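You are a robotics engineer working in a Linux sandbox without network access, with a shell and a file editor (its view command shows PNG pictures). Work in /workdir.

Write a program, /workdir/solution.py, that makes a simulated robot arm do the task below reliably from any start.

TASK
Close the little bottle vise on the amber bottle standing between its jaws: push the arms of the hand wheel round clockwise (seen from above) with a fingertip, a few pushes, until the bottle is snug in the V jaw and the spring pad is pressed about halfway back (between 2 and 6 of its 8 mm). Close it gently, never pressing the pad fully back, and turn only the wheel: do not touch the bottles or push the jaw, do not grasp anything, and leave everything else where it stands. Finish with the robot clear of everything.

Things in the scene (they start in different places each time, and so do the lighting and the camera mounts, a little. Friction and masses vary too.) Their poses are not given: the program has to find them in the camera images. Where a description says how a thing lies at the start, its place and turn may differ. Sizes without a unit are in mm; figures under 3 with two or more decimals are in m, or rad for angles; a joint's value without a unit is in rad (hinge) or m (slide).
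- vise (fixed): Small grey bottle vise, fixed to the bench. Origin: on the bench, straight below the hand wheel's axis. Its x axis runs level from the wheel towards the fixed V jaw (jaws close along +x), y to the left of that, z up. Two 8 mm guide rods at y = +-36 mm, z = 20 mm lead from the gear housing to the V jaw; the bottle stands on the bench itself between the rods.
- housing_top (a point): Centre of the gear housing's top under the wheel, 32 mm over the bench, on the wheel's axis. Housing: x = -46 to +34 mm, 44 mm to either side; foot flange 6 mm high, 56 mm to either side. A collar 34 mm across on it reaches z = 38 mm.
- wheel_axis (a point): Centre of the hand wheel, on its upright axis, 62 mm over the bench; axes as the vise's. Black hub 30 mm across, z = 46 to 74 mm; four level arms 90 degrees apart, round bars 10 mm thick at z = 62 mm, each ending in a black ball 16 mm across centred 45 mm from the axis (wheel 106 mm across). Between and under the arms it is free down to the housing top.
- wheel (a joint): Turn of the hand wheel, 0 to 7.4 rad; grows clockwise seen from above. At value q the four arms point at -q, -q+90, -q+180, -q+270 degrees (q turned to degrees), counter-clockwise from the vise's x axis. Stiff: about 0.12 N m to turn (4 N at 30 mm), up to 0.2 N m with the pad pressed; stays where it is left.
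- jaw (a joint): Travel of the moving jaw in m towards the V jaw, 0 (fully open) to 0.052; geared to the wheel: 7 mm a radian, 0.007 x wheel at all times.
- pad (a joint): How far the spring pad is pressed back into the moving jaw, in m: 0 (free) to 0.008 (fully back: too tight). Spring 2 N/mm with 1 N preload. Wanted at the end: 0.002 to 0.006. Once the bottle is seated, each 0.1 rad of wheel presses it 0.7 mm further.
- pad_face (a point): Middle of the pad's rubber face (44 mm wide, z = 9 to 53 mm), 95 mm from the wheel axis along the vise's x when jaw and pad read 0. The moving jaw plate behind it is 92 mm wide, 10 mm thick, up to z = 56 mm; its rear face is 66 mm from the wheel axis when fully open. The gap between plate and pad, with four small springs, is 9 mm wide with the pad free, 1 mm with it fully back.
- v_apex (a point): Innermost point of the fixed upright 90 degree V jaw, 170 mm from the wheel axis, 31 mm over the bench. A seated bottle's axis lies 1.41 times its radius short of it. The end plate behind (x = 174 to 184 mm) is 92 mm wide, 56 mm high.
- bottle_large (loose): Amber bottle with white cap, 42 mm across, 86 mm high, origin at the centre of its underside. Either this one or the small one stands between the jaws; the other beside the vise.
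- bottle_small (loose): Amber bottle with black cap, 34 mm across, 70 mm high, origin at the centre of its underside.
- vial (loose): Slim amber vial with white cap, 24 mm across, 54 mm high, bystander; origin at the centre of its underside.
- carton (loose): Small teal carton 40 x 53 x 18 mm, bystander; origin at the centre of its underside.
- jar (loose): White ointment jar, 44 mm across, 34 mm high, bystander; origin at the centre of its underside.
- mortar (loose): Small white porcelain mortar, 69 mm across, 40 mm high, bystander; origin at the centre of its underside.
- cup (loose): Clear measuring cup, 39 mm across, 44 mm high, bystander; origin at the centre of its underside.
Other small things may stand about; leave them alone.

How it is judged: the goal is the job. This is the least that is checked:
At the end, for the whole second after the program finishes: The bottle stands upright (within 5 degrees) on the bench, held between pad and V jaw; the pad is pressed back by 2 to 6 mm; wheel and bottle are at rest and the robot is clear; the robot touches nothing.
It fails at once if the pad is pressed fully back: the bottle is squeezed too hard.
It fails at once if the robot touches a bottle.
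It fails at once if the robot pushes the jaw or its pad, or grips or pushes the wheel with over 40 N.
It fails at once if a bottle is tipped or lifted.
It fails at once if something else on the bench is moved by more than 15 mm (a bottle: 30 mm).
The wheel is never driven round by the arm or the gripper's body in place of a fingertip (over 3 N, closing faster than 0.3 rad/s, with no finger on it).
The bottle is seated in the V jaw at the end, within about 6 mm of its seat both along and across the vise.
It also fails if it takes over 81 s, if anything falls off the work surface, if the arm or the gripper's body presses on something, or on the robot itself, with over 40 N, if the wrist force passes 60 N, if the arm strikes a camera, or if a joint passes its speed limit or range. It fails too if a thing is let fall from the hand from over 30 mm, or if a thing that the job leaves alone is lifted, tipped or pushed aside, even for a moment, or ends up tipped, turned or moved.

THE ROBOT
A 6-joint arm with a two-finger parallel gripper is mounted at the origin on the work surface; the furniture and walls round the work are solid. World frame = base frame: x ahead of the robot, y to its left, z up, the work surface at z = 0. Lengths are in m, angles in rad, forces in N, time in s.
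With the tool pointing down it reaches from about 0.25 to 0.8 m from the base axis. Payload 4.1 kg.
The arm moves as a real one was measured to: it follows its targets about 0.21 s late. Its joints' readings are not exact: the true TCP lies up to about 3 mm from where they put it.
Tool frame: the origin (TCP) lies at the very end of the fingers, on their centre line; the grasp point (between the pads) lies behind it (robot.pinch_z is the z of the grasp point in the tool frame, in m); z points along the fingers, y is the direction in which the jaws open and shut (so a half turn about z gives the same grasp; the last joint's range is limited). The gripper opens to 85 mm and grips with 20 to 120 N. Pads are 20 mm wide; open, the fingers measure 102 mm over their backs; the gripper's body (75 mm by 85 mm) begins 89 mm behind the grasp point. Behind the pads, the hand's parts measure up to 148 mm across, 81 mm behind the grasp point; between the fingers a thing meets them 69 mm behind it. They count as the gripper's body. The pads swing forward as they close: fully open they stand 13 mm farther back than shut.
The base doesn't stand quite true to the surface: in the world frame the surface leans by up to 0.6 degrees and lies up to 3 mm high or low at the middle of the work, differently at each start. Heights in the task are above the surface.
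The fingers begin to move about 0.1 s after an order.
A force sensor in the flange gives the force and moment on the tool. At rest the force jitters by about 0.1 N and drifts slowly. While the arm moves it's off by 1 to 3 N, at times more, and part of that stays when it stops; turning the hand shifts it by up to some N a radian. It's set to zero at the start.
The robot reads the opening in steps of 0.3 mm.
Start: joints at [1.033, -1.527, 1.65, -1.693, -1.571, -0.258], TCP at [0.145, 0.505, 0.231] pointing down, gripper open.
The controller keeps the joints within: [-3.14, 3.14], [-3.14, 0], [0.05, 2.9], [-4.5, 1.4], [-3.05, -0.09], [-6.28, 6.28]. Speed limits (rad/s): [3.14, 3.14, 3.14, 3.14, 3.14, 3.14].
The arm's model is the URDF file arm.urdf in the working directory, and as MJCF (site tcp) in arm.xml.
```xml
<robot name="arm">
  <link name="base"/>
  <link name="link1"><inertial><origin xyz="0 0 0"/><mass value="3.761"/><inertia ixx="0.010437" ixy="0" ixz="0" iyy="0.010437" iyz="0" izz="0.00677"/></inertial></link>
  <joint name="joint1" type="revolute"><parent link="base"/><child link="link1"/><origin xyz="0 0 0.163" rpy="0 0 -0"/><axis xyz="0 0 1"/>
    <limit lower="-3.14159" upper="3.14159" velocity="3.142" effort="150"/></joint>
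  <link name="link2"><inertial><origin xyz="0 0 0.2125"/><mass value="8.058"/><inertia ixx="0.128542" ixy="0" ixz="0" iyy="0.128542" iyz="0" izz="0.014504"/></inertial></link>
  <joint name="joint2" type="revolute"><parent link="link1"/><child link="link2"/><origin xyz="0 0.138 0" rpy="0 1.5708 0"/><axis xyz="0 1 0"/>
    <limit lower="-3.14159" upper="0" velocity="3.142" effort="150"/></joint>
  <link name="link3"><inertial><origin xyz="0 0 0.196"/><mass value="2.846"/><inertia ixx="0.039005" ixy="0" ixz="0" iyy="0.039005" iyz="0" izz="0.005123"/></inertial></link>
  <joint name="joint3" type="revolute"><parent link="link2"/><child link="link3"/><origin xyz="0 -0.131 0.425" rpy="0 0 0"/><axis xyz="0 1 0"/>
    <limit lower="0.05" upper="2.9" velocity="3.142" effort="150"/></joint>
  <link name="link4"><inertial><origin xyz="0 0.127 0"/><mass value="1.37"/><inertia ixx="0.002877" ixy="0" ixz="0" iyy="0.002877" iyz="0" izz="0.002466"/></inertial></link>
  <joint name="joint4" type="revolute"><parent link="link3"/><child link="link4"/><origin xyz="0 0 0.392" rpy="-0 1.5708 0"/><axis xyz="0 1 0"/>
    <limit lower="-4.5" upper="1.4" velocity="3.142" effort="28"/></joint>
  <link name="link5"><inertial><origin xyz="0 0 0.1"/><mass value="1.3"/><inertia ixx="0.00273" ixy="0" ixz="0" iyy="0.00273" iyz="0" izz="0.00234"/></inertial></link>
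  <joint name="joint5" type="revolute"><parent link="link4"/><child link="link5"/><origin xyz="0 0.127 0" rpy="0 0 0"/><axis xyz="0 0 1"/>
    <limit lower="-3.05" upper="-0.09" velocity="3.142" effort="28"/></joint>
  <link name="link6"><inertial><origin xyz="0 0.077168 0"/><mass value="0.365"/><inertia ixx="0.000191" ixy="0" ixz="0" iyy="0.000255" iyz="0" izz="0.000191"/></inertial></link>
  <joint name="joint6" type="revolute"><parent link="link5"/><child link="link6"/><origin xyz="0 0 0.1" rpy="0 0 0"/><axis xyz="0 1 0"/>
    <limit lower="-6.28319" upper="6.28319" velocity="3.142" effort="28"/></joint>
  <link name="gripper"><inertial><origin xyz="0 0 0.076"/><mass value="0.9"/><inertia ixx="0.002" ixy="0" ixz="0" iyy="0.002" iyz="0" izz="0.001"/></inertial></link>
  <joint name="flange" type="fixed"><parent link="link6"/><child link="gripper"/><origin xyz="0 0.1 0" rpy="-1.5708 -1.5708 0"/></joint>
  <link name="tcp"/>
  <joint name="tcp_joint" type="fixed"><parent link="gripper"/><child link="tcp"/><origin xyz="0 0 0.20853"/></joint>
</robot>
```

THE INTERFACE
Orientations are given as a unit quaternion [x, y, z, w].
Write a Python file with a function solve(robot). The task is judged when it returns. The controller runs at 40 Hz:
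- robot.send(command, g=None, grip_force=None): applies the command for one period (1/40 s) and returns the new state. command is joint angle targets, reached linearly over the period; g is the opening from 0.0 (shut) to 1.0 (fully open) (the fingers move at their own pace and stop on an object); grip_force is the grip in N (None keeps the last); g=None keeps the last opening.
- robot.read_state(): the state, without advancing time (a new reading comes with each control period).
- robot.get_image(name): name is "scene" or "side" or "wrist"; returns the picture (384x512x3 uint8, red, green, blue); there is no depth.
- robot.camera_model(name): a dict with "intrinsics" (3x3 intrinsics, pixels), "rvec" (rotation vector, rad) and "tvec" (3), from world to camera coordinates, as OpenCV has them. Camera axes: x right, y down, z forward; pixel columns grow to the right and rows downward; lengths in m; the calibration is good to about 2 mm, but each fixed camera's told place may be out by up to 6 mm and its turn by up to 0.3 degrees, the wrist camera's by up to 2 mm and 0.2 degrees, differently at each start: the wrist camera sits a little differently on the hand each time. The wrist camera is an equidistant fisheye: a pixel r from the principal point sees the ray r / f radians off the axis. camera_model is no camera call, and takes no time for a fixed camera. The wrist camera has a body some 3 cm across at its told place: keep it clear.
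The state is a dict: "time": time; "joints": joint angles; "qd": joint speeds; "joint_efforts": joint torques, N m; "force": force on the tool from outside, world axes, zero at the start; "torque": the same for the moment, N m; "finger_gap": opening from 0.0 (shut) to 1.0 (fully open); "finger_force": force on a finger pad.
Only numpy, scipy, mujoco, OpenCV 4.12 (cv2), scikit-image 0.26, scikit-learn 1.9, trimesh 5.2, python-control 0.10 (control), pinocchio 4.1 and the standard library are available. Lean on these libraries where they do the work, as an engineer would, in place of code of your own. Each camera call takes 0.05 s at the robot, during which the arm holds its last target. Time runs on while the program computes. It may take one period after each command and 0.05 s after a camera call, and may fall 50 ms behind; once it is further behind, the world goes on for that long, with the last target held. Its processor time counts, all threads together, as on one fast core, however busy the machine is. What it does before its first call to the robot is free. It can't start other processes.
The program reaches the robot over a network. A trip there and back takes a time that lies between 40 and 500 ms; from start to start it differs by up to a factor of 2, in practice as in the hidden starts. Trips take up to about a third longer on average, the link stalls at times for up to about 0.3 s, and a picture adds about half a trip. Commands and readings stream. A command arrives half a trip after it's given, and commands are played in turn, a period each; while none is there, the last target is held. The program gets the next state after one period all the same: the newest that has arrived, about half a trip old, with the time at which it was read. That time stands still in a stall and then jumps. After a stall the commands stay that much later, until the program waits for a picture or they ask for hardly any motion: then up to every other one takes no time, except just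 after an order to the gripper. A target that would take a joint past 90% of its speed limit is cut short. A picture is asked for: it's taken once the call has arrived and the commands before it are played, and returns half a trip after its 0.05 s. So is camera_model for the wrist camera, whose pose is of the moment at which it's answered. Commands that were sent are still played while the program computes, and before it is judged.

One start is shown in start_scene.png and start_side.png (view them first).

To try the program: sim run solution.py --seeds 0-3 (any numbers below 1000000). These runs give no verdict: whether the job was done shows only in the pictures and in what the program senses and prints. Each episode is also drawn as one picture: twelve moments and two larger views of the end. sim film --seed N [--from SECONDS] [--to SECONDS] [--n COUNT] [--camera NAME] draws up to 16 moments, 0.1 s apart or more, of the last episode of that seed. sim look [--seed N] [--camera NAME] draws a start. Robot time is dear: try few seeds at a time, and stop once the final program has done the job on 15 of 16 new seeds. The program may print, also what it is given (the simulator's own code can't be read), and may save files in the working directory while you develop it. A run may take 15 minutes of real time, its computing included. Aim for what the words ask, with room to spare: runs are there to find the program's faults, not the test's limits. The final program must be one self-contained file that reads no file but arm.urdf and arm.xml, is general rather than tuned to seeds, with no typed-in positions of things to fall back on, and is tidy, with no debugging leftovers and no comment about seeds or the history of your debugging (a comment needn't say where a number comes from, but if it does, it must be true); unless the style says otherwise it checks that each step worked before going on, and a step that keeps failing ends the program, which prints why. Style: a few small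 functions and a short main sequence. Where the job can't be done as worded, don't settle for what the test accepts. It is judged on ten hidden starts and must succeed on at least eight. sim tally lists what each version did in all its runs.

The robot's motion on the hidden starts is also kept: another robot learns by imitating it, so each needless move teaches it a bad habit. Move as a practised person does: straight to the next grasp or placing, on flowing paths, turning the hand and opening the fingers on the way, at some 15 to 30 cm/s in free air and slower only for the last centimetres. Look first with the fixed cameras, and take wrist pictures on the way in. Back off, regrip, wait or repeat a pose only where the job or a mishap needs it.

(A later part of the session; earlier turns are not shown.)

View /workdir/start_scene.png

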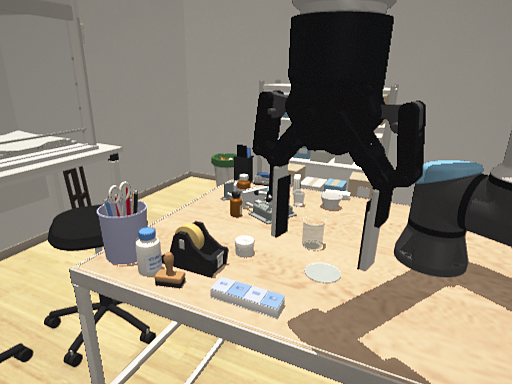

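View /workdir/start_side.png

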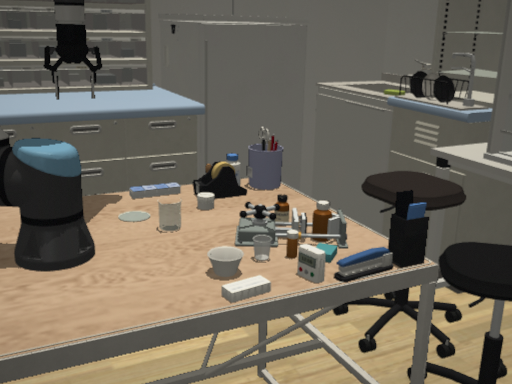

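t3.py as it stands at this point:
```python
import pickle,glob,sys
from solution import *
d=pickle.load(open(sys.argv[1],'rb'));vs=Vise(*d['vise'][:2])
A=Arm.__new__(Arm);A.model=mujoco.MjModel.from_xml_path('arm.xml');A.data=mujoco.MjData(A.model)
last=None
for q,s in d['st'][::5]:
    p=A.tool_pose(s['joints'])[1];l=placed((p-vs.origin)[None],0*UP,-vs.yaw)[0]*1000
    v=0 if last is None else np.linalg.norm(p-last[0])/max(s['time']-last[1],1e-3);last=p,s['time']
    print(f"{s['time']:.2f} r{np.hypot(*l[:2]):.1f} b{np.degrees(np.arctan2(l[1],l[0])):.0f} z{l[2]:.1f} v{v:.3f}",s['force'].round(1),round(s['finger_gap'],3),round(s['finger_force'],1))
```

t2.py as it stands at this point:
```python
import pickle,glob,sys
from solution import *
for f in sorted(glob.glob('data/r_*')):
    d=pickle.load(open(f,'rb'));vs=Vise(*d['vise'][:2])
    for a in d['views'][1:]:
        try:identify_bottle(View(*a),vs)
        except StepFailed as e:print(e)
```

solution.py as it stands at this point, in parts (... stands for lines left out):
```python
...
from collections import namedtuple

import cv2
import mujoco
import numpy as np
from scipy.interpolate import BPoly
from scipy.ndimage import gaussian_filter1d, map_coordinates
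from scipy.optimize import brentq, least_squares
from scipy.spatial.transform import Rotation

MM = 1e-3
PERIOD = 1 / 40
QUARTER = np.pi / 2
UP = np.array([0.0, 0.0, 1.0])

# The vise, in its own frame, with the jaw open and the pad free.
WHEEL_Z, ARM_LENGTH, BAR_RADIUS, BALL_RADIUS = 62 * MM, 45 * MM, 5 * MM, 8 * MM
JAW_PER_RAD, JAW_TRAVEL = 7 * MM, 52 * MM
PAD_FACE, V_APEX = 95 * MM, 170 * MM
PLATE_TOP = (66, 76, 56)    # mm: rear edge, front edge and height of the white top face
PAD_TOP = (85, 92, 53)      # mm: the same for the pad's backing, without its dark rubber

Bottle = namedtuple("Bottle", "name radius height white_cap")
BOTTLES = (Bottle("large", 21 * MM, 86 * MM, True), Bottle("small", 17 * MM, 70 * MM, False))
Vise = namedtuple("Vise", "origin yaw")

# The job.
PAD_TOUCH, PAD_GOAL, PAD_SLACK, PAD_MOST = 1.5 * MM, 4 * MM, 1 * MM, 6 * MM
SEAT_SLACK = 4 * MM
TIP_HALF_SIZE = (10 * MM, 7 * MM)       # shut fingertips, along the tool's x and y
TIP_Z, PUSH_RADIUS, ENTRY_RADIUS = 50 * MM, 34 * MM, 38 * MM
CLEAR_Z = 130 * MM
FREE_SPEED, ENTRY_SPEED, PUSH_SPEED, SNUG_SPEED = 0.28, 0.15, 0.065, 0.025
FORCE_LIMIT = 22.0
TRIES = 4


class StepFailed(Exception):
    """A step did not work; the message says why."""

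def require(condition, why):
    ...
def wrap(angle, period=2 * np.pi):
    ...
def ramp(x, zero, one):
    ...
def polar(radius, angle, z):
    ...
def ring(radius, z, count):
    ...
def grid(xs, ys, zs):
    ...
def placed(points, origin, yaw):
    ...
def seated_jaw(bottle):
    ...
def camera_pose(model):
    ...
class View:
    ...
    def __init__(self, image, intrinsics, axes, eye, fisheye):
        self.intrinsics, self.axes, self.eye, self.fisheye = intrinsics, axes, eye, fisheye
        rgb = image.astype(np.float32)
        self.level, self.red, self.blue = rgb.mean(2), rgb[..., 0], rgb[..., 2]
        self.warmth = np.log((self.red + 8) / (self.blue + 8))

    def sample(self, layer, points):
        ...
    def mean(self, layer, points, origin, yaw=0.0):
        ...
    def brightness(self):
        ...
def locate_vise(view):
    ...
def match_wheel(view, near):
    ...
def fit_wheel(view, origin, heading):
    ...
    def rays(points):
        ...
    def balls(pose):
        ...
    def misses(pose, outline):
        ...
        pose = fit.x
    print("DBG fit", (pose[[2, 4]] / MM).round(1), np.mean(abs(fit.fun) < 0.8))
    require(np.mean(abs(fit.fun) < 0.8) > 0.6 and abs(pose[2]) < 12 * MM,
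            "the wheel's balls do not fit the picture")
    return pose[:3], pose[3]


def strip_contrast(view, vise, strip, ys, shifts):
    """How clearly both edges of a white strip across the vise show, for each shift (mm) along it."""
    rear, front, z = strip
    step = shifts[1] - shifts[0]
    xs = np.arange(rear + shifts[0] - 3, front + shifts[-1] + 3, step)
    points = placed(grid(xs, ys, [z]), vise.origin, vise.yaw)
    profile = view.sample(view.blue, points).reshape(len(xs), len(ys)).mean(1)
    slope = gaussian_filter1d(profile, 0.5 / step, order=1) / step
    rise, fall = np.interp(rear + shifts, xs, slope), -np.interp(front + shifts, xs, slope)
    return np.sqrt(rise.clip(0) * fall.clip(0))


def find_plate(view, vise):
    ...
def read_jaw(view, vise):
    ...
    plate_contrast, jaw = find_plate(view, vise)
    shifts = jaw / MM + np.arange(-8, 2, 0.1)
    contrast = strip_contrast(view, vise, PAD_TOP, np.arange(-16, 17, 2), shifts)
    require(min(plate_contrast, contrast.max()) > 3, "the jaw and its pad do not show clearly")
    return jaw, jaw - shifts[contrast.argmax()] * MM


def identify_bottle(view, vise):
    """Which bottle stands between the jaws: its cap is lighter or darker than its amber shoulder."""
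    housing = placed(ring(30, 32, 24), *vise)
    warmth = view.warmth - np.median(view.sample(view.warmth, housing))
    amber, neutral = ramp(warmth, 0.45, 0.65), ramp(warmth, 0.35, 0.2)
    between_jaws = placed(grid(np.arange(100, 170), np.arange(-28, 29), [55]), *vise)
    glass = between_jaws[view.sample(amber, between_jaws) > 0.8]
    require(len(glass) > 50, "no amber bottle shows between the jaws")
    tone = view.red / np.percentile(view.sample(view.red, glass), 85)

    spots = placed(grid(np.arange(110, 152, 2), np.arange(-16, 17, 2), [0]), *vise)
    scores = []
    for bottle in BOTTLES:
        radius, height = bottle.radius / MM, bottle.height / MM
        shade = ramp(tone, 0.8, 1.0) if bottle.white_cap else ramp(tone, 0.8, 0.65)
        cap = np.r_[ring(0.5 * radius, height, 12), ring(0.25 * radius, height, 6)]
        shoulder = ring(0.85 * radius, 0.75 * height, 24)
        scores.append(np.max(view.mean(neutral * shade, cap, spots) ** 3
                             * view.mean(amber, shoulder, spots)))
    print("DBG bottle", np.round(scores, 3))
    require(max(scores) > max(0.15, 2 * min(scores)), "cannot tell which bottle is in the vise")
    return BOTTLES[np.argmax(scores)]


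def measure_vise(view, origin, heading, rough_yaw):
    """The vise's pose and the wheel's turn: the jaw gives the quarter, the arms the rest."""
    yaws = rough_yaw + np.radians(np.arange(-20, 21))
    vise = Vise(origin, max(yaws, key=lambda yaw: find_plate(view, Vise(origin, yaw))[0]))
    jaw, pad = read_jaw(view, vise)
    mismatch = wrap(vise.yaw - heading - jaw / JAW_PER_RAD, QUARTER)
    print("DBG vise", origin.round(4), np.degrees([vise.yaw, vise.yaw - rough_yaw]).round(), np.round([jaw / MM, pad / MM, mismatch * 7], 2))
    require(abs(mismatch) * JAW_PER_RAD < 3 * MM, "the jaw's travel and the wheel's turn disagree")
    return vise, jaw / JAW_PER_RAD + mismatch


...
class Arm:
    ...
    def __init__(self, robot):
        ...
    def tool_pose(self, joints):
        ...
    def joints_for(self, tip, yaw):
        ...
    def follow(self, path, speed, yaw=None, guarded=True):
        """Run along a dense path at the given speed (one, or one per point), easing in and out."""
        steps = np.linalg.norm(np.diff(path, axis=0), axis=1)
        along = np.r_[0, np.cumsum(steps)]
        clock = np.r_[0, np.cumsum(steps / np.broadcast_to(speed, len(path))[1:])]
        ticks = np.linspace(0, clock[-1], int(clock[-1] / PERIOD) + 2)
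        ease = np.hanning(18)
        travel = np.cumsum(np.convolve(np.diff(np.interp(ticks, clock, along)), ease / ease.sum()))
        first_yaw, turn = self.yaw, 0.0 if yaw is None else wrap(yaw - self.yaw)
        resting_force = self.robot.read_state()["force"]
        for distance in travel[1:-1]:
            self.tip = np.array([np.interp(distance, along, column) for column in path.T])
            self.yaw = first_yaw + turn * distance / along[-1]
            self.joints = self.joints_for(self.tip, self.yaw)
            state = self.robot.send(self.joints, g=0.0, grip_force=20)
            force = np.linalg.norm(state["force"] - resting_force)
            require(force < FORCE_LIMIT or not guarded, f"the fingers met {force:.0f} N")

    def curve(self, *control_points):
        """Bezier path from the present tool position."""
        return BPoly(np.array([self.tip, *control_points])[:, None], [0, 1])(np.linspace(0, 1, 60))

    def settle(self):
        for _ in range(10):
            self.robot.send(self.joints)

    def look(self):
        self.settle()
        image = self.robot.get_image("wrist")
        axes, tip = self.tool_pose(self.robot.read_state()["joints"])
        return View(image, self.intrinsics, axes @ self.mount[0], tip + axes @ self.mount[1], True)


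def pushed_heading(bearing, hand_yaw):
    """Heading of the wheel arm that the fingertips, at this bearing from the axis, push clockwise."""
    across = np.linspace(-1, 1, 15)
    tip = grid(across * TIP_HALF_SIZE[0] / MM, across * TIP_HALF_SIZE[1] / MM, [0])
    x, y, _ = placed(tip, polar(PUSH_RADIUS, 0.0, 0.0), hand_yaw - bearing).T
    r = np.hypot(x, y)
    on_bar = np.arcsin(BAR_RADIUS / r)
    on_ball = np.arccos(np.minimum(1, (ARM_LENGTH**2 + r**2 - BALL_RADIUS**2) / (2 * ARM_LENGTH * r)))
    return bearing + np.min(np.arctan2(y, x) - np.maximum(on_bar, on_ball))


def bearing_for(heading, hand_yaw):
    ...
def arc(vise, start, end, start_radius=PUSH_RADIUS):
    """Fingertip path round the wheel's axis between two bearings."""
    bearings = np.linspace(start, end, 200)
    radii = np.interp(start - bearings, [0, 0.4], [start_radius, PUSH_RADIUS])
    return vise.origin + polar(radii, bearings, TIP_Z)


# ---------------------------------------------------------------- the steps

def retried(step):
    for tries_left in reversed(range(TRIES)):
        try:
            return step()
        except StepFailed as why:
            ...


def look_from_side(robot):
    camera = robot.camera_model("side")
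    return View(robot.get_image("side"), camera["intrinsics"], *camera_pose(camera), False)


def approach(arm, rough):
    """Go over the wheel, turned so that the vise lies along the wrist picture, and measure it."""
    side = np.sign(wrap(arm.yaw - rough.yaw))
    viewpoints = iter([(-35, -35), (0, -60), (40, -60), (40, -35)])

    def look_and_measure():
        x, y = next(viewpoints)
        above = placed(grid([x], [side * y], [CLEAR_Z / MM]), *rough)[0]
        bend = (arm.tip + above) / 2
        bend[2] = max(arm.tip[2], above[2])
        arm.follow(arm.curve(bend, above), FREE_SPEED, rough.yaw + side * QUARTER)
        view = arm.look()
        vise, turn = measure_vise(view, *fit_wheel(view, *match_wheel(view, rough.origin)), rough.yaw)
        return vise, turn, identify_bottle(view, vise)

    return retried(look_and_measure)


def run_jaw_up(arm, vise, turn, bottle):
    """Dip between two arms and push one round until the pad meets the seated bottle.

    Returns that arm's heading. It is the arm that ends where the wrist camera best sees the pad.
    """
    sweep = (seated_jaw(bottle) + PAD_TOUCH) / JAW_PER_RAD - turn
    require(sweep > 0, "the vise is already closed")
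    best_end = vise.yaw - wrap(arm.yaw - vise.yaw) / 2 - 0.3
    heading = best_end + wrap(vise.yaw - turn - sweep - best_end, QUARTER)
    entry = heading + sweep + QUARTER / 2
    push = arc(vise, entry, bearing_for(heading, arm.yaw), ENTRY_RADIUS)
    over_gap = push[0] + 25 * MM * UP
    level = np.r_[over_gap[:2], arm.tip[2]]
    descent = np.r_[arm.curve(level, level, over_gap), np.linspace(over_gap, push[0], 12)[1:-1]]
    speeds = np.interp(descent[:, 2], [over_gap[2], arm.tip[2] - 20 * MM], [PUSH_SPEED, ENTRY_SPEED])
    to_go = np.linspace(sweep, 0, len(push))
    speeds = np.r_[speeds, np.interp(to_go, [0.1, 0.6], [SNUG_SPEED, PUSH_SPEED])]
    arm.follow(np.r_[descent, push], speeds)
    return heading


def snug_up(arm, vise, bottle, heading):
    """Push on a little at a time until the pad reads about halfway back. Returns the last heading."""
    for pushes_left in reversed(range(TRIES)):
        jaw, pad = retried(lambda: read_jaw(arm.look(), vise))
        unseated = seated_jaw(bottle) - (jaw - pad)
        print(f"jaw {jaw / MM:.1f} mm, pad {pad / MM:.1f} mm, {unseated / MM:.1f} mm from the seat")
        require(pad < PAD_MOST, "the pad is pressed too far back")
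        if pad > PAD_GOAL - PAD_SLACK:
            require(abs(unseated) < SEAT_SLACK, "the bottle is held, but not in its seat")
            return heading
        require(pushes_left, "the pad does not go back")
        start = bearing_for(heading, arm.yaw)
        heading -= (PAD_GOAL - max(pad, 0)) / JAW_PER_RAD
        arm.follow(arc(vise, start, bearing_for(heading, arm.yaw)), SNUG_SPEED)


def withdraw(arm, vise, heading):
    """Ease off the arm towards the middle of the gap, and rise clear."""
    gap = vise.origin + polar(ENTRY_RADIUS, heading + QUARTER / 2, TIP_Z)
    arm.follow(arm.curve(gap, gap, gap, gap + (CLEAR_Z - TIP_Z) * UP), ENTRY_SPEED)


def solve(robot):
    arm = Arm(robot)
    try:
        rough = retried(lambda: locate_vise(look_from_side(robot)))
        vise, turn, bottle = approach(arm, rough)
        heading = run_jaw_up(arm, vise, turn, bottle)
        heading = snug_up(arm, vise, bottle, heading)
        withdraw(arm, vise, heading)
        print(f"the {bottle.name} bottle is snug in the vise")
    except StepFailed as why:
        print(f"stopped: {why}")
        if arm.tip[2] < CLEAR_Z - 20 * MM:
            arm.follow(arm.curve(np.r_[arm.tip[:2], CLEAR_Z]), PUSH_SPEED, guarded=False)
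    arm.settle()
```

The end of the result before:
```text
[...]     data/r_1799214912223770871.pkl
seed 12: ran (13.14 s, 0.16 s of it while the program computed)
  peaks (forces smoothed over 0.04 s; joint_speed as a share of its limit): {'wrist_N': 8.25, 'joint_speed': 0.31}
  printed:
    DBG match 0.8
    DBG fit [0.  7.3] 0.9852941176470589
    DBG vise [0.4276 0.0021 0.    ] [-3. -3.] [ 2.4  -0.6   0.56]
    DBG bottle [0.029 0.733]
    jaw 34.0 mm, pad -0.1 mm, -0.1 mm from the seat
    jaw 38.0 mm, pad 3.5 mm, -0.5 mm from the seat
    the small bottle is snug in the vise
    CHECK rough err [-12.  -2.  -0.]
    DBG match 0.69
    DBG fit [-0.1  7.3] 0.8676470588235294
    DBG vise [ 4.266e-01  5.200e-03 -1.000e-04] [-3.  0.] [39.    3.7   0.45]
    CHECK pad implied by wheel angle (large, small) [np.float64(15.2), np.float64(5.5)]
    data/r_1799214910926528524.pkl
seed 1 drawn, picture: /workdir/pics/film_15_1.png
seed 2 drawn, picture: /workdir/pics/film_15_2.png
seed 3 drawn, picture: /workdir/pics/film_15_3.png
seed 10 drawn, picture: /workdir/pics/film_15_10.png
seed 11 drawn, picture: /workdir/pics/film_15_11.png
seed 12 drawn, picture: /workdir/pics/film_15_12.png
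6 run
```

```bash
cd /workdir; python t3.py data/r_1799214912223770871.pkl | sed -n 24,100p; cat > t4.py <<'E'
import pickle,glob,sys
from solution import *
rows=[]
for f in ['data/r_1799214897421675807.pkl','data/r_1799214912223770871.pkl','data/r_1799214898334748768.pkl']:
    d=pickle.load(open(f,'rb'));vs=Vise(*d['vise'][:2]);r=[]
    for a in d['views'][1:]:
        v=View(*a);P=placed(grid(np.arange(60,160,.25),np.arange(55,-55,-.25),[54.5]),*vs).reshape(400,440,3).transpose(1,0,2)
        im=np.stack([v.sample(a[0][...,k].astype(float),P) for k in (2,1,0)],-1).astype(np.uint8).copy()
        for x in range(0,400,40):cv2.line(im,(x,0),(x,12),(0,0,255))
        r.append(im)
    rows.append(np.hstack(r))
cv2.imwrite('data/a.png',np.vstack(rows))
d=pickle.load(open('data/r_1799214912223770871.pkl','rb'))
cv2.imwrite('data/b.png',cv2.resize(np.vstack([np.hstack([a[0][...,::-1] for a in d['views'][i:i+2]]) for i in (1,3)]),None,fx=1.5,fy=1.5))
E
python t4.py
```

View /workdir/data/a.png

View /workdir/data/b.png

```text
3.77 r50.8 b-137 z135.6 v0.001 [-0.1  0.3  0. ] 0.0 0.0
3.90 r48.8 b-138 z135.5 v0.018 [-1.2 -0.1  0. ] 0.0 0.0
4.02 r43.6 b-141 z131.9 v0.057 [-0.4  0.2  1.5] 0.0 0.0
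4.14 r40.0 b-143 z120.3 v0.099 [-1.3 -0.5  0. ] 0.0 0.0
4.28 r38.5 b-145 z105.1 v0.115 [-0.5  0.5 -0.8] 0.0 0.0
4.39 r38.1 b-145 z93.0 v0.104 [0.4 0.7 0.5] 0.0 0.0
4.52 r37.9 b-145 z82.2 v0.086 [-0.2  0.3  0.3] 0.0 0.0
4.64 r37.9 b-145 z73.0 v0.073 [-0.2  0.3  1.2] 0.0 0.0
4.77 r37.9 b-145 z64.6 v0.067 [-1.   0.8  0.5] 0.0 0.0
4.90 r37.9 b-146 z56.3 v0.063 [-0.9  0.1  0.1] 0.0 0.0
5.03 r36.7 b-152 z52.1 v0.046 [-0.8 -1.   0.2] 0.0 0.0
5.15 r34.8 b-162 z50.7 v0.054 [-0.8 -0.1  0.8] 0.0 0.0
5.28 r33.7 b-174 z50.1 v0.057 [-3.5 -5.9  1.8] -0.0 2.7
5.39 r32.9 b174 z50.1 v0.062 [-4.  -6.2  1.6] 0.0 2.4
5.52 r32.9 b160 z49.9 v0.062 [-4.7 -4.5  0.2] -0.0 2.2
5.65 r32.9 b146 z49.8 v0.062 [-5.2 -3.   0.2] -0.0 2.0
5.78 r33.0 b132 z49.7 v0.063 [-6.4 -3.   0.9] -0.0 2.0
5.90 r32.9 b119 z49.5 v0.059 [-8.1  0.4  0.7] -0.0 3.9
6.03 r33.1 b106 z49.5 v0.063 [-8.8  3.2  0.1] -0.0 3.2
6.14 r33.0 b93 z49.5 v0.063 [-7.   4.   0.4] -0.0 2.5
6.28 r33.0 b78 z49.6 v0.064 [-5.4  4.2  0.9] -0.0 2.1
6.40 r33.0 b64 z49.7 v0.064 [-3.3  4.8  0.5] -0.0 1.9
6.53 r33.0 b51 z49.8 v0.063 [-2.8  5.5  0.1] -0.0 1.8
6.65 r33.0 b38 z49.8 v0.058 [-1.9  7.5  0.3] 0.0 2.2
6.77 r33.2 b27 z49.9 v0.053 [-0.5  6.2 -0.2] 0.0 2.0
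6.90 r33.4 b18 z50.0 v0.043 [1.3 5.5 0.4] 0.0 1.9
7.02 r33.5 b11 z50.0 v0.034 [0.2 5.4 0.7] 0.0 1.8
7.14 r33.6 b5 z50.0 v0.026 [1.3 4.8 0.7] 0.0 1.7
7.27 r33.7 b2 z50.1 v0.016 [1.7 5.2 0.2] 0.0 1.6
7.72 r33.8 b-0 z50.1 v0.003 [1.7 4.1 0.7] 0.0 1.6
7.84 r33.8 b-0 z50.1 v0.000 [1.8 4.3 0.7] 0.0 1.6
7.97 r33.8 b-0 z50.0 v0.000 [1.7 4.3 0.6] 0.0 1.6
8.10 r33.8 b-1 z50.1 v0.003 [2.2 4.  0.9] 0.0 1.6
8.22 r33.8 b-3 z50.1 v0.012 [2.6 4.  0.6] 0.0 1.7
8.35 r33.7 b-7 z50.1 v0.019 [ 2.6  4.  -0.1] 0.0 1.7
8.47 r33.7 b-12 z50.1 v0.022 [ 2.5  5.7 -0. ] 0.0 2.2
8.59 r33.3 b-16 z50.1 v0.023 [1.3 9.6 1. ] 0.0 3.6
8.72 r32.7 b-22 z50.0 v0.023 [ 1.  14.3  1.8] 0.0 5.3
8.84 r32.3 b-26 z50.0 v0.023 [ 2.1 17.6  2.4] 0.0 6.4
8.97 r32.3 b-32 z50.0 v0.022 [ 3.3 17.   0.4] 0.0 6.1
9.10 r32.0 b-35 z50.0 v0.014 [ 4.5 19.4  0.7] 0.0 6.6
9.55 r32.8 b-37 z50.1 v0.004 [ 4.4 12.6  0.4] 0.0 4.1
9.68 r32.8 b-37 z50.1 v0.000 [ 4.5 12.5  0.5] 0.0 4.1
9.80 r32.9 b-37 z50.1 v0.001 [ 3.9 10.7  0.8] 0.0 3.6
9.92 r34.0 b-36 z50.1 v0.012 [-2.4 -0.4  0.9] 0.0 0.0
10.04 r35.5 b-28 z52.0 v0.042 [-0.8  0.7 -0.2] 0.0 0.0
10.17 r37.0 b-22 z62.4 v0.088 [ 0.  -0.9  0.5] 0.0 0.0
10.30 r37.9 b-20 z79.4 v0.129 [ 0.  -0.9 -0.2] 0.0 0.0
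10.43 r38.2 b-19 z97.3 v0.143 [-0.2  0.1 -0.2] 0.0 0.0
10.54 r38.3 b-19 z112.7 v0.132 [ 0.9 -0.7 -0.9] 0.0 0.0
10.68 r38.2 b-19 z123.9 v0.084 [ 0.  -0.2  1. ] 0.0 0.0
```

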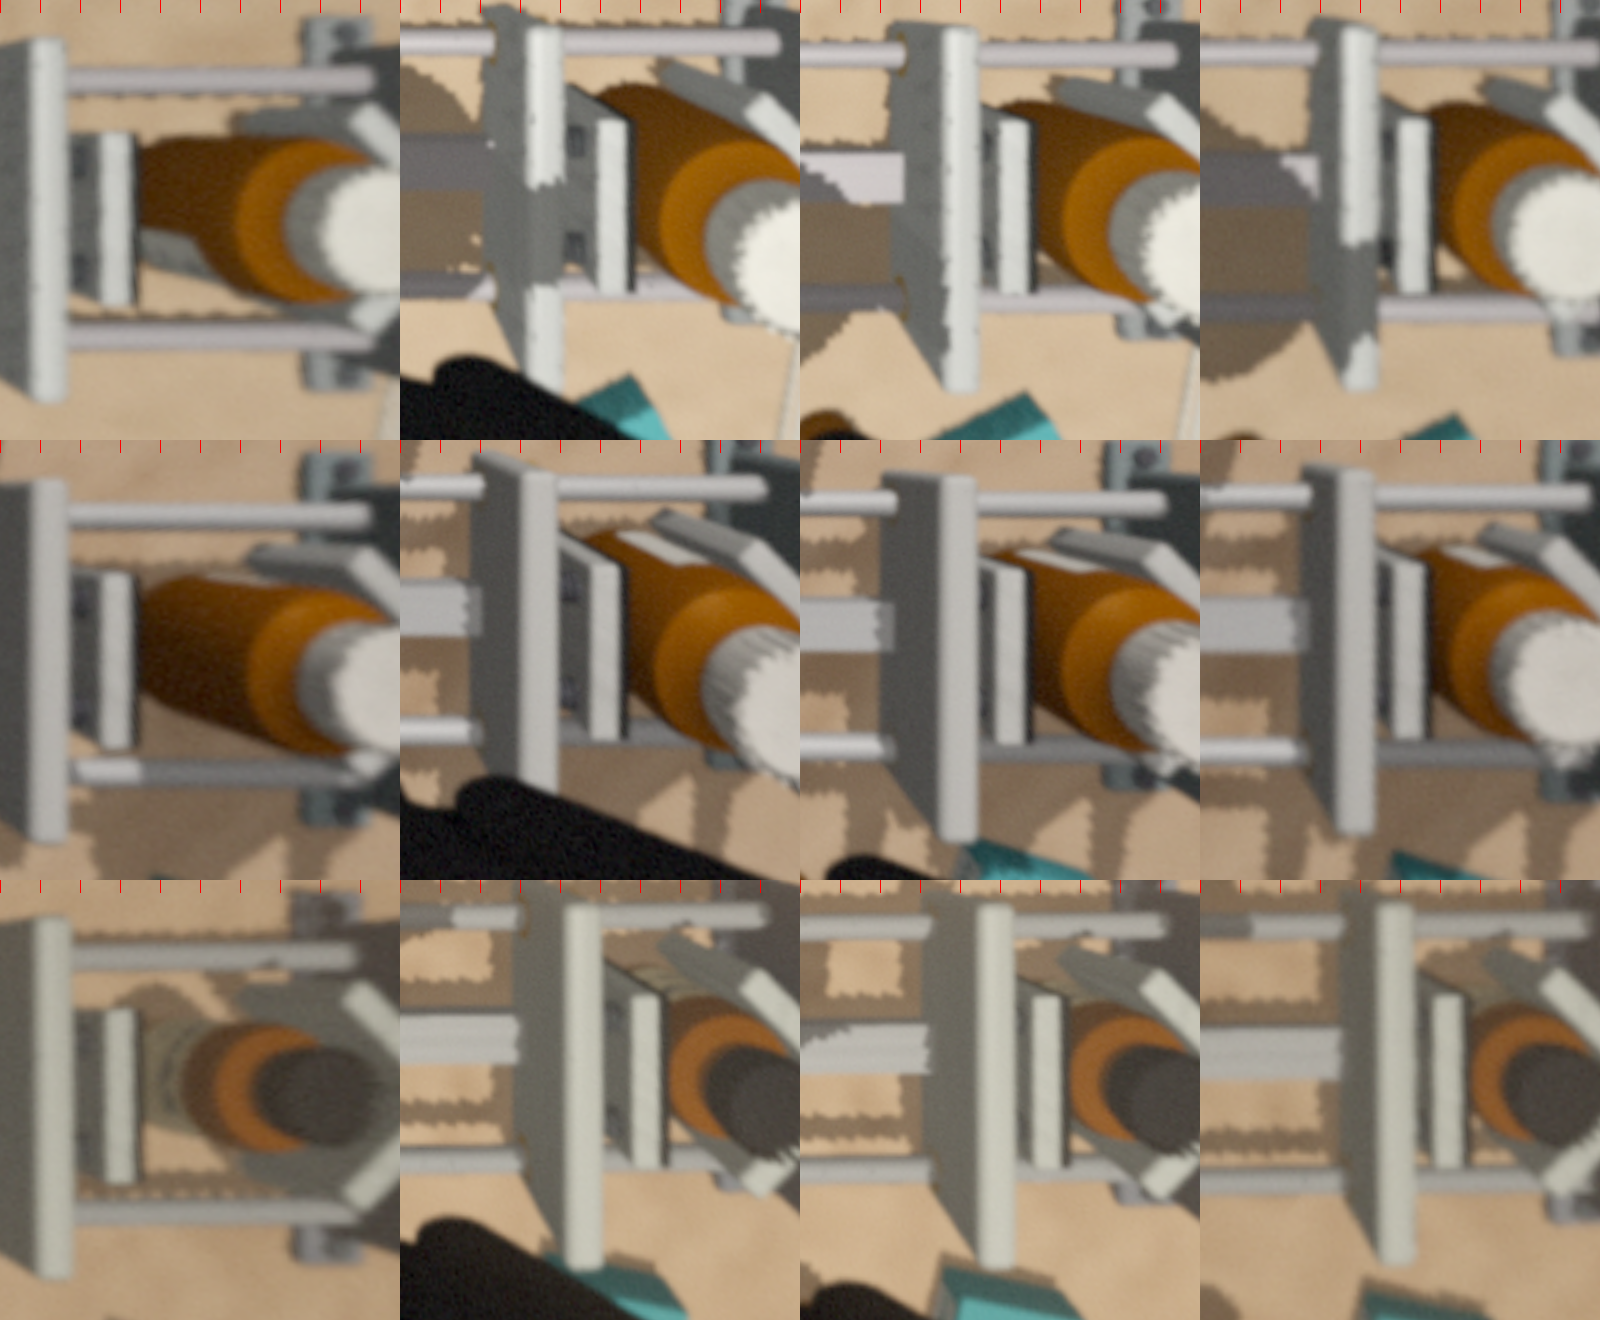

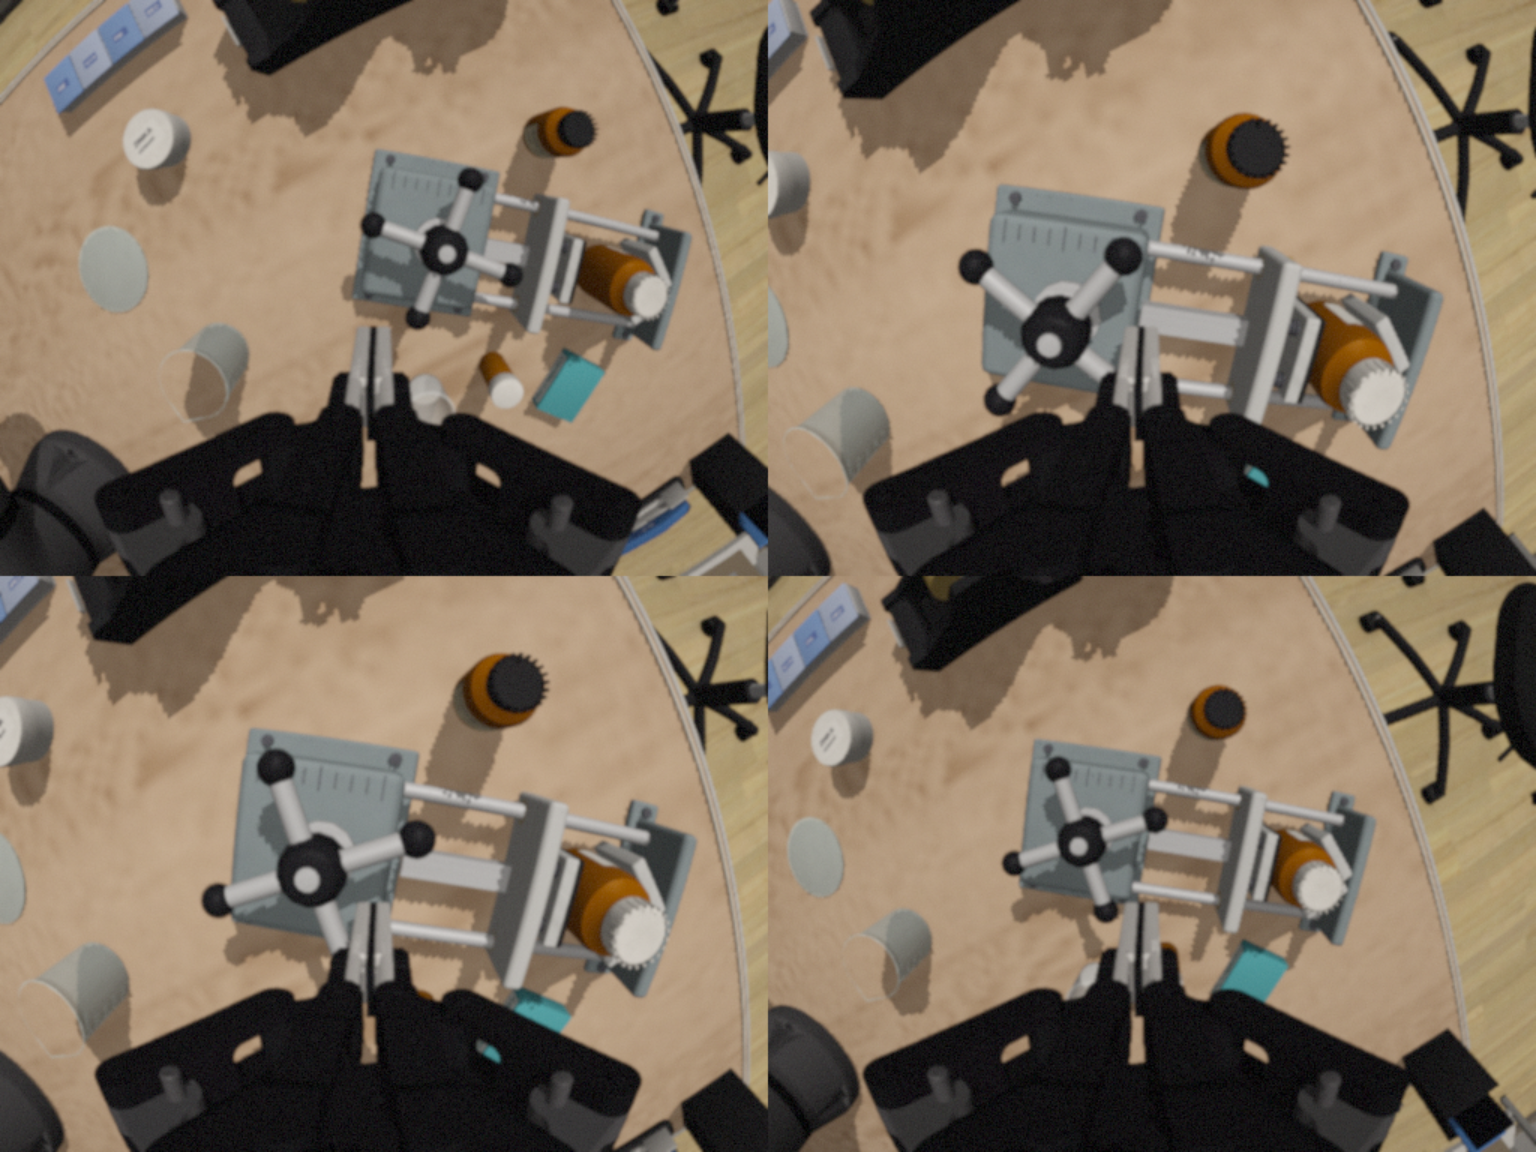

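```bash
cd /workdir; cp solution.py v1.py; python - <<'E'
s=open('solution.py').read()
def sub(a,b,new):
    global s
    i=s.index(a);j=s.index(b,i);s=s[:i]+new+s[j:]
def rep(a,b):
    global s
    assert a in s,a
    s=s.replace(a,b)
rep("import brentq, least_squares","import least_squares")
sub("PLATE_TOP =","\nBottle =","""PLATE_EDGE = (76, 56)       # mm: x and z of the moving plate's upper front edge
PAD_EDGE = (92, 53)         # mm: x and z of the upper edge between the pad's backing and its rubber
""")
sub("PAD_TOUCH,","FORCE_LIMIT","""PAD_TOUCH, PAD_GOAL, PAD_SLACK, PAD_MOST = 2 * MM, 4 * MM, 1 * MM, 6 * MM
SEAT_SLACK = 4 * MM
TIP_HALF_SIZE = (10 * MM, 7 * MM)       # shut fingertips, along the tool's x and y
LEVER = 28 * MM                         # along a wheel arm, midway between hub and ball
GAP_RADIUS = 37 * MM                    # where the fingertips go in and out between two arms
TIP_Z, CLEAR_Z = 50 * MM, 130 * MM
HAND_TURN = np.radians(60)              # tool x from vise x: the wrist camera sees wheel and jaws
FREE_SPEED, NEAR_SPEED, PUSH_SPEED, SNUG_SPEED = 0.28, 0.16, 0.065, 0.025
""")
rep("FORCE_LIMIT = 22.0","FORCE_LIMIT = 28.0")
sub("def strip_contrast","def identify_bottle",'''def falling_edge(view, layer, vise, edge, ys, shifts):
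    """How steeply a layer falls along the vise's x at an edge, for each of its shifts (mm)."""
    points = placed(grid(edge[0] + shifts, ys, [edge[1]]), *vise)
    rows = view.sample(layer, points).reshape(len(shifts), len(ys))
    step = shifts[1] - shifts[0]
    return -gaussian_filter1d(rows.mean(1), 0.5 / step, order=1, mode="nearest") / step


def find_plate(view, vise, shifts):
    """Clarity of the moving plate's front edge, and the jaw's travel.

    The edge is where a colourless top face ends against the bench, which holds in shadow too.
    """
    beside_pad = np.r_[-43:-24:3, 25:44:3]
    fall = falling_edge(view, view.whiteness, vise, PLATE_EDGE, beside_pad, shifts)
    top = placed(grid(PLATE_EDGE[0] - 4 + shifts, beside_pad, [PLATE_EDGE[1]]), *vise)
    colourless = ramp(view.sample(tint(view, vise), top), 0.3, 0.15).reshape(len(shifts), -1).mean(1)
    clarity = fall * colourless**2
    return clarity.max(), shifts[clarity.argmax()] * MM


def read_jaw(view, vise, expected):
    """The jaw's travel, and how far the pad is pressed back."""
    plate_clarity, jaw = find_plate(view, vise, expected / MM + np.arange(-5, 5, 0.1))
    shifts = jaw / MM + np.arange(-8.5, 2.5, 0.1)
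    fall = falling_edge(view, np.log(view.blue + 30), vise, PAD_EDGE, np.arange(-16, 17, 2), shifts)
    print("DBG clarity", round(plate_clarity, 2), round(fall.max(), 2))
    require(min(plate_clarity, fall.max()) > 0.08, "the jaw and its pad do not show clearly")
    return jaw, jaw - shifts[fall.argmax()] * MM


''')
rep("def falling_edge",'''def tint(view, vise):
    """Warmth of the picture's colours relative to the grey housing."""
    return view.warmth - np.median(view.sample(view.warmth, placed(ring(30, 32, 24), *vise)))


def falling_edge''')
rep("""    housing = placed(ring(30, 32, 24), *vise)
    warmth = view.warmth - np.median(view.sample(view.warmth, housing))
""","    warmth = tint(view, vise)\n")
rep("(self.blue + 8))\n","(self.blue + 8))\n        self.whiteness = np.log(self.blue + 30) - 2 * self.warmth.clip(max=0.6)\n")
sub("    yaws = rough_yaw +","    mismatch =",'''    travels = np.arange(-5, JAW_TRAVEL / MM, 0.4)
    _, jaw, yaw = max((*find_plate(view, Vise(origin, yaw), travels), yaw)
                      for yaw in rough_yaw + np.radians(np.arange(-20, 21)))
    vise = Vise(origin, yaw)
    jaw, pad = read_jaw(view, vise, jaw)
''')
rep("""    def settle(self):
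        for _ in range(10):""","""    def settle(self, seconds):
        for _ in range(round(seconds / PERIOD)):""")
rep("""    def look(self):
        self.settle()""","""    def look(self, settling):
        self.settle(settling)""")
sub("def pushed_heading","# ---------------------------------------------------------------- the steps",'''def push_path(vise, hand_yaw, start, end):
    """Fingertip path that pushes a wheel arm clockwise from one heading to another.

    The hand does not turn, so the fingertips' reach towards the arm changes on the way round.
    """
    headings = np.linspace(start, end, 200)
    skew = hand_yaw - headings
    behind = BAR_RADIUS + TIP_HALF_SIZE[0] * abs(np.sin(skew)) + TIP_HALF_SIZE[1] * abs(np.cos(skew))
    return vise.origin + polar(LEVER, headings, TIP_Z) + polar(behind, headings + QUARTER, 0)


def gap_behind(vise, heading):
    """Fingertip position in the middle of the gap behind a wheel arm."""
    return vise.origin + polar(GAP_RADIUS, heading + QUARTER / 2, TIP_Z)


''')
sub("def approach","def solve",'''def approach(arm, rough):
    """Go over the wheel and measure the vise; look from another spot if that fails."""
    viewpoints = iter([(-30, -35), (0, -55), (30, -55), (30, -25)])

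    def look_and_measure():
        x, y = next(viewpoints)
        above = placed(grid([x], [y], [CLEAR_Z / MM]), *rough)[0]
        bend = np.r_[(arm.tip + above)[:2] / 2, max(arm.tip[2], above[2])]
        arm.follow(arm.curve(bend, above), FREE_SPEED, rough.yaw + HAND_TURN)
        view = arm.look(settling=0.45)
        origin, heading = fit_wheel(view, *match_wheel(view, rough.origin))
        vise, turn = measure_vise(view, origin, heading, rough.yaw)
        return vise, turn, identify_bottle(view, vise)

    return retried(look_and_measure)


def run_jaw_up(arm, vise, turn, bottle):
    """Dip between two arms and push one round until the pad meets the seated bottle.

    Returns that arm's heading. The arm chosen is the one that ends against the fingertips'
    narrow side, where they have most room between hub and ball.
    """
    sweep = (seated_jaw(bottle) + PAD_TOUCH) / JAW_PER_RAD - turn
    require(sweep > 0, "the vise is already closed")
    best_end = arm.yaw - QUARTER + 0.15
    end = best_end + wrap(vise.yaw - turn - sweep - best_end, QUARTER)
    gap = gap_behind(vise, end + sweep)
    over_gap = gap + 30 * MM * UP
    push = push_path(vise, arm.yaw, end + sweep, end)
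    descent = np.r_[arm.curve(gap + (CLEAR_Z - TIP_Z - 15 * MM) * UP, over_gap),
                    np.linspace(over_gap, gap, 12)[1:]]
    speeds = np.r_[np.interp(descent[:, 2] - gap[2], [15 * MM, 50 * MM], [PUSH_SPEED, NEAR_SPEED]),
                   np.interp(np.linspace(sweep, 0, len(push)), [0.1, 0.6], [SNUG_SPEED, PUSH_SPEED])]
    arm.follow(np.r_[descent, push], speeds)
    return end


def snug_up(arm, vise, bottle, heading):
    """Push on a little at a time until the pad reads about halfway back; returns the last heading."""
    jaw = seated_jaw(bottle) + PAD_TOUCH
    for pushes_left in reversed(range(TRIES)):
        jaw, pad = retried(lambda: read_jaw(arm.look(settling=0.2), vise, jaw))
        unseated = seated_jaw(bottle) - (jaw - pad)
        print(f"jaw {jaw / MM:.1f} mm, pad {pad / MM:.1f} mm, {unseated / MM:.1f} mm from the seat")
        require(pad < PAD_MOST, "the pad is pressed too far back")
        if pad > PAD_GOAL - PAD_SLACK:
            require(abs(unseated) < SEAT_SLACK, "the bottle is held, but not in its seat")
            return heading
        require(pushes_left, "the pad does not go back")
        advance = PAD_GOAL - max(pad, 0)
        end = heading - advance / JAW_PER_RAD
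        arm.follow(push_path(vise, arm.yaw, heading, end), SNUG_SPEED)
        jaw, heading = jaw + advance, end


def withdraw(arm, vise, heading):
    """Ease off the arm towards the middle of the gap, and rise clear."""
    gap = gap_behind(vise, heading)
    arm.follow(arm.curve(gap, gap, gap, gap + (CLEAR_Z - TIP_Z) * UP), NEAR_SPEED)


''')
rep("    arm.settle()\n","    arm.settle(0.25)\n")
open('solution.py','w').write(s)
E
cat > t2.py <<'E'
import pickle,glob,sys,io,contextlib,time
from solution import *
import v1
for f in sorted(glob.glob('data/r_*')):
    d=pickle.load(open(f,'rb'))
    if 'vise' not in d: continue
    vs=Vise(*d['vise'][:2]);print(f)
    for i,a in enumerate(d['views'][1:]):
        v=View(*a)
        if v.eye[2]>.28:
            try:
                with contextlib.redirect_stdout(io.StringIO()): w=fit_wheel(v,*match_wheel(v,vs.origin))
                t=time.process_time();measure_vise(v,*w,vs.yaw);print('   t',round(time.process_time()-t,3))
            except StepFailed as e:print(e)
        else:
            o=v1.read_jaw(v1.View(*a),vs);print('   old',np.round(o,4)*1000,'new',np.round(read_jaw(v,vs,o[0]+.001),4)*1000)
E
python t2.py
```

```text
data/r_1799214785269378651.pkl
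DBG clarity 0.32 0.29
DBG vise [ 0.4497 -0.0301 -0.0024] [16.  1.] [ 1.7  -0.9   1.01]
   t 0.062
DBG clarity 0.23 0.29
DBG vise [ 0.4494 -0.03   -0.0028] [16.  1.] [ 2.   -0.8   0.71]
   t 0.062
DBG clarity 0.54 0.32
DBG vise [ 0.4505 -0.0281 -0.0022] [15.  0.] [ 1.9 -0.6  0.7]
   t 0.061
DBG clarity 0.33 0.29
DBG vise [ 0.4499 -0.0295 -0.0016] [15.  0.] [ 1.5  -0.8   1.08]
   t 0.062
data/r_1799214789726045296.pkl
DBG clarity 0.56 0.41
DBG vise [0.4436 0.0151 0.0013] [6. 0.] [ 6.3  -0.7   0.57]
   t 0.06
DBG clarity 0.3 0.49
   old [23.6 -0.1] new [23.  -1.1]
DBG clarity 0.3 0.53
   old [27.2  2.5] new [26.8  1.8]
DBG clarity 0.3 0.51
   old [28.4  3.6] new [28.2  3. ]
data/r_1799214897421675807.pkl
DBG clarity 0.2 0.33
DBG vise [ 0.4752 -0.1018 -0.004 ] [9. 0.] [ 0.1  -1.5   0.69]
   t 0.058
DBG clarity 0.26 0.48
   old [24.6 -0.4] new [24.4 -1. ]
DBG clarity 0.25 0.46
   old [28.6  3.1] new [28.2  2.3]
DBG clarity 0.18 0.41
DBG vise [ 0.4738 -0.099  -0.0046] [9. 0.] [29.5   2.5   0.24]
   t 0.06
data/r_1799214898334748768.pkl
DBG clarity 0.21 0.25
DBG vise [ 0.45   -0.0317 -0.0027] [15.  0.] [ 1.4  -1.    1.18]
   t 0.059
DBG clarity 0.31 0.36
   old [34.2  0.6] new [34.1  0.3]
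DBG clarity 0.28 0.36
   old [37.4  3.6] new [37.1  3. ]
DBG clarity 0.23 0.29
DBG vise [ 0.4483 -0.029  -0.0028] [15.  0.] [38.4   3.1   0.88]
   t 0.062
data/r_1799214898784058873.pkl
DBG clarity 0.27 0.33
DBG vise [ 0.4379 -0.0387 -0.002 ] [1. 0.] [ 3.5  -0.9   0.82]
   t 0.061
DBG clarity 0.17 0.52
   old [25.2  0.3] new [24.7 -0.6]
DBG clarity 0.24 0.5
   old [28.8  3.5] new [28.4  2.7]
DBG clarity 0.32 0.02
the jaw and its pad do not show clearly
data/r_1799214899294999327.pkl
DBG clarity 0.26 0.35
DBG vise [ 0.4241 -0.0391 -0.0038] [-17.   0.] [ 4.6  -1.1   0.41]
   t 0.059
DBG clarity 0.32 0.5
   old [34.2  0.5] new [34.  -0.1]
DBG clarity 0.29 0.53
   old [37.4  3.3] new [37.3  2.7]
DBG clarity 0.28 0.43
DBG vise [ 0.4237 -0.036  -0.0048] [-17.   0.] [39.2   2.7  -0.04]
   t 0.041
data/r_1799214910926528524.pkl
DBG clarity 0.24 0.36
DBG vise [4.276e-01 2.100e-03 1.000e-04] [-3.  0.] [ 2.5  -1.3   0.46]
   t 0.038
DBG clarity 0.32 0.52
   old [34.  -0.1] new [34.3 -0.5]
DBG clarity 0.34 0.55
   old [38.   3.5] new [38.   2.9]
DBG clarity 0.28 0.44
DBG vise [ 4.266e-01  5.200e-03 -1.000e-04] [-3.  0.] [39.1   2.7   0.35]
   t 0.039
data/r_1799214912223770871.pkl
DBG clarity 0.25 0.37
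DBG vise [ 0.451   0.0551 -0.0056] [-39.   0.] [ 0.5  -1.4   0.78]
   t 0.042
DBG clarity 0.23 0.49
   old [23.  -0.4] new [23.1 -0.7]
DBG clarity 0.37 0.5
   old [27.8  3.1] new [27.9  2.6]
DBG clarity 0.3 0.43
DBG vise [ 0.451   0.058  -0.0066] [-39.   0.] [29.7   2.7   0.13]
   t 0.033
```

```bash
cd /workdir; sed -i 's/PAD_EDGE = (92, 53)/PAD_EDGE = (93, 53)/' solution.py; cat > t4.py <<'E'
import pickle,glob,sys
from solution import *
d=pickle.load(open('data/r_1799214898784058873.pkl','rb'));vs=Vise(*d['vise'][:2])
a=d['views'][-1];v=View(*a);o,h=fit_wheel(v,*match_wheel(v,vs.origin))
for dy in range(-20,21,2):print(dy,np.round(find_plate(v,Vise(o,vs.yaw+np.radians(dy)),np.arange(-5,52,.4)),3))
P=placed(grid(np.arange(40,180,.25),np.arange(70,-70,-.25),[56]),o,vs.yaw).reshape(560,560,3).transpose(1,0,2)
im=np.stack([v.sample(a[0][...,k].astype(float),P) for k in (2,1,0)],-1).astype(np.uint8)
w=v.sample(v.whiteness,P);w=np.clip((w-3)*100,0,255).astype(np.uint8)
cv2.imwrite('data/a.png',np.hstack([im,np.dstack([w]*3)]))
E
python t4.py
```

View /workdir/data/a.png

```text
DBG match 0.73
DBG fit [-2.5  7.5] 0.8676470588235294
-20 [0.073 0.037]
-18 [0.106 0.038]
-16 [0.249 0.038]
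-14 [0.322 0.038]
-12 [0.255 0.039]
-10 [0.132 0.039]
-8 [0.05  0.041]
-6 [0.045 0.033]
-4 [0.065 0.027]
-2 [0.154 0.03 ]
0 [0.264 0.029]
2 [0.158 0.028]
4 [0.12  0.027]
6 [0.083 0.026]
8 [0.055 0.039]
10 [0.052 0.025]
12 [0.046 0.039]
14 [0.068 0.039]
16 [0.069 0.037]
18 [0.058 0.036]
20 [0.048 0.036]
```

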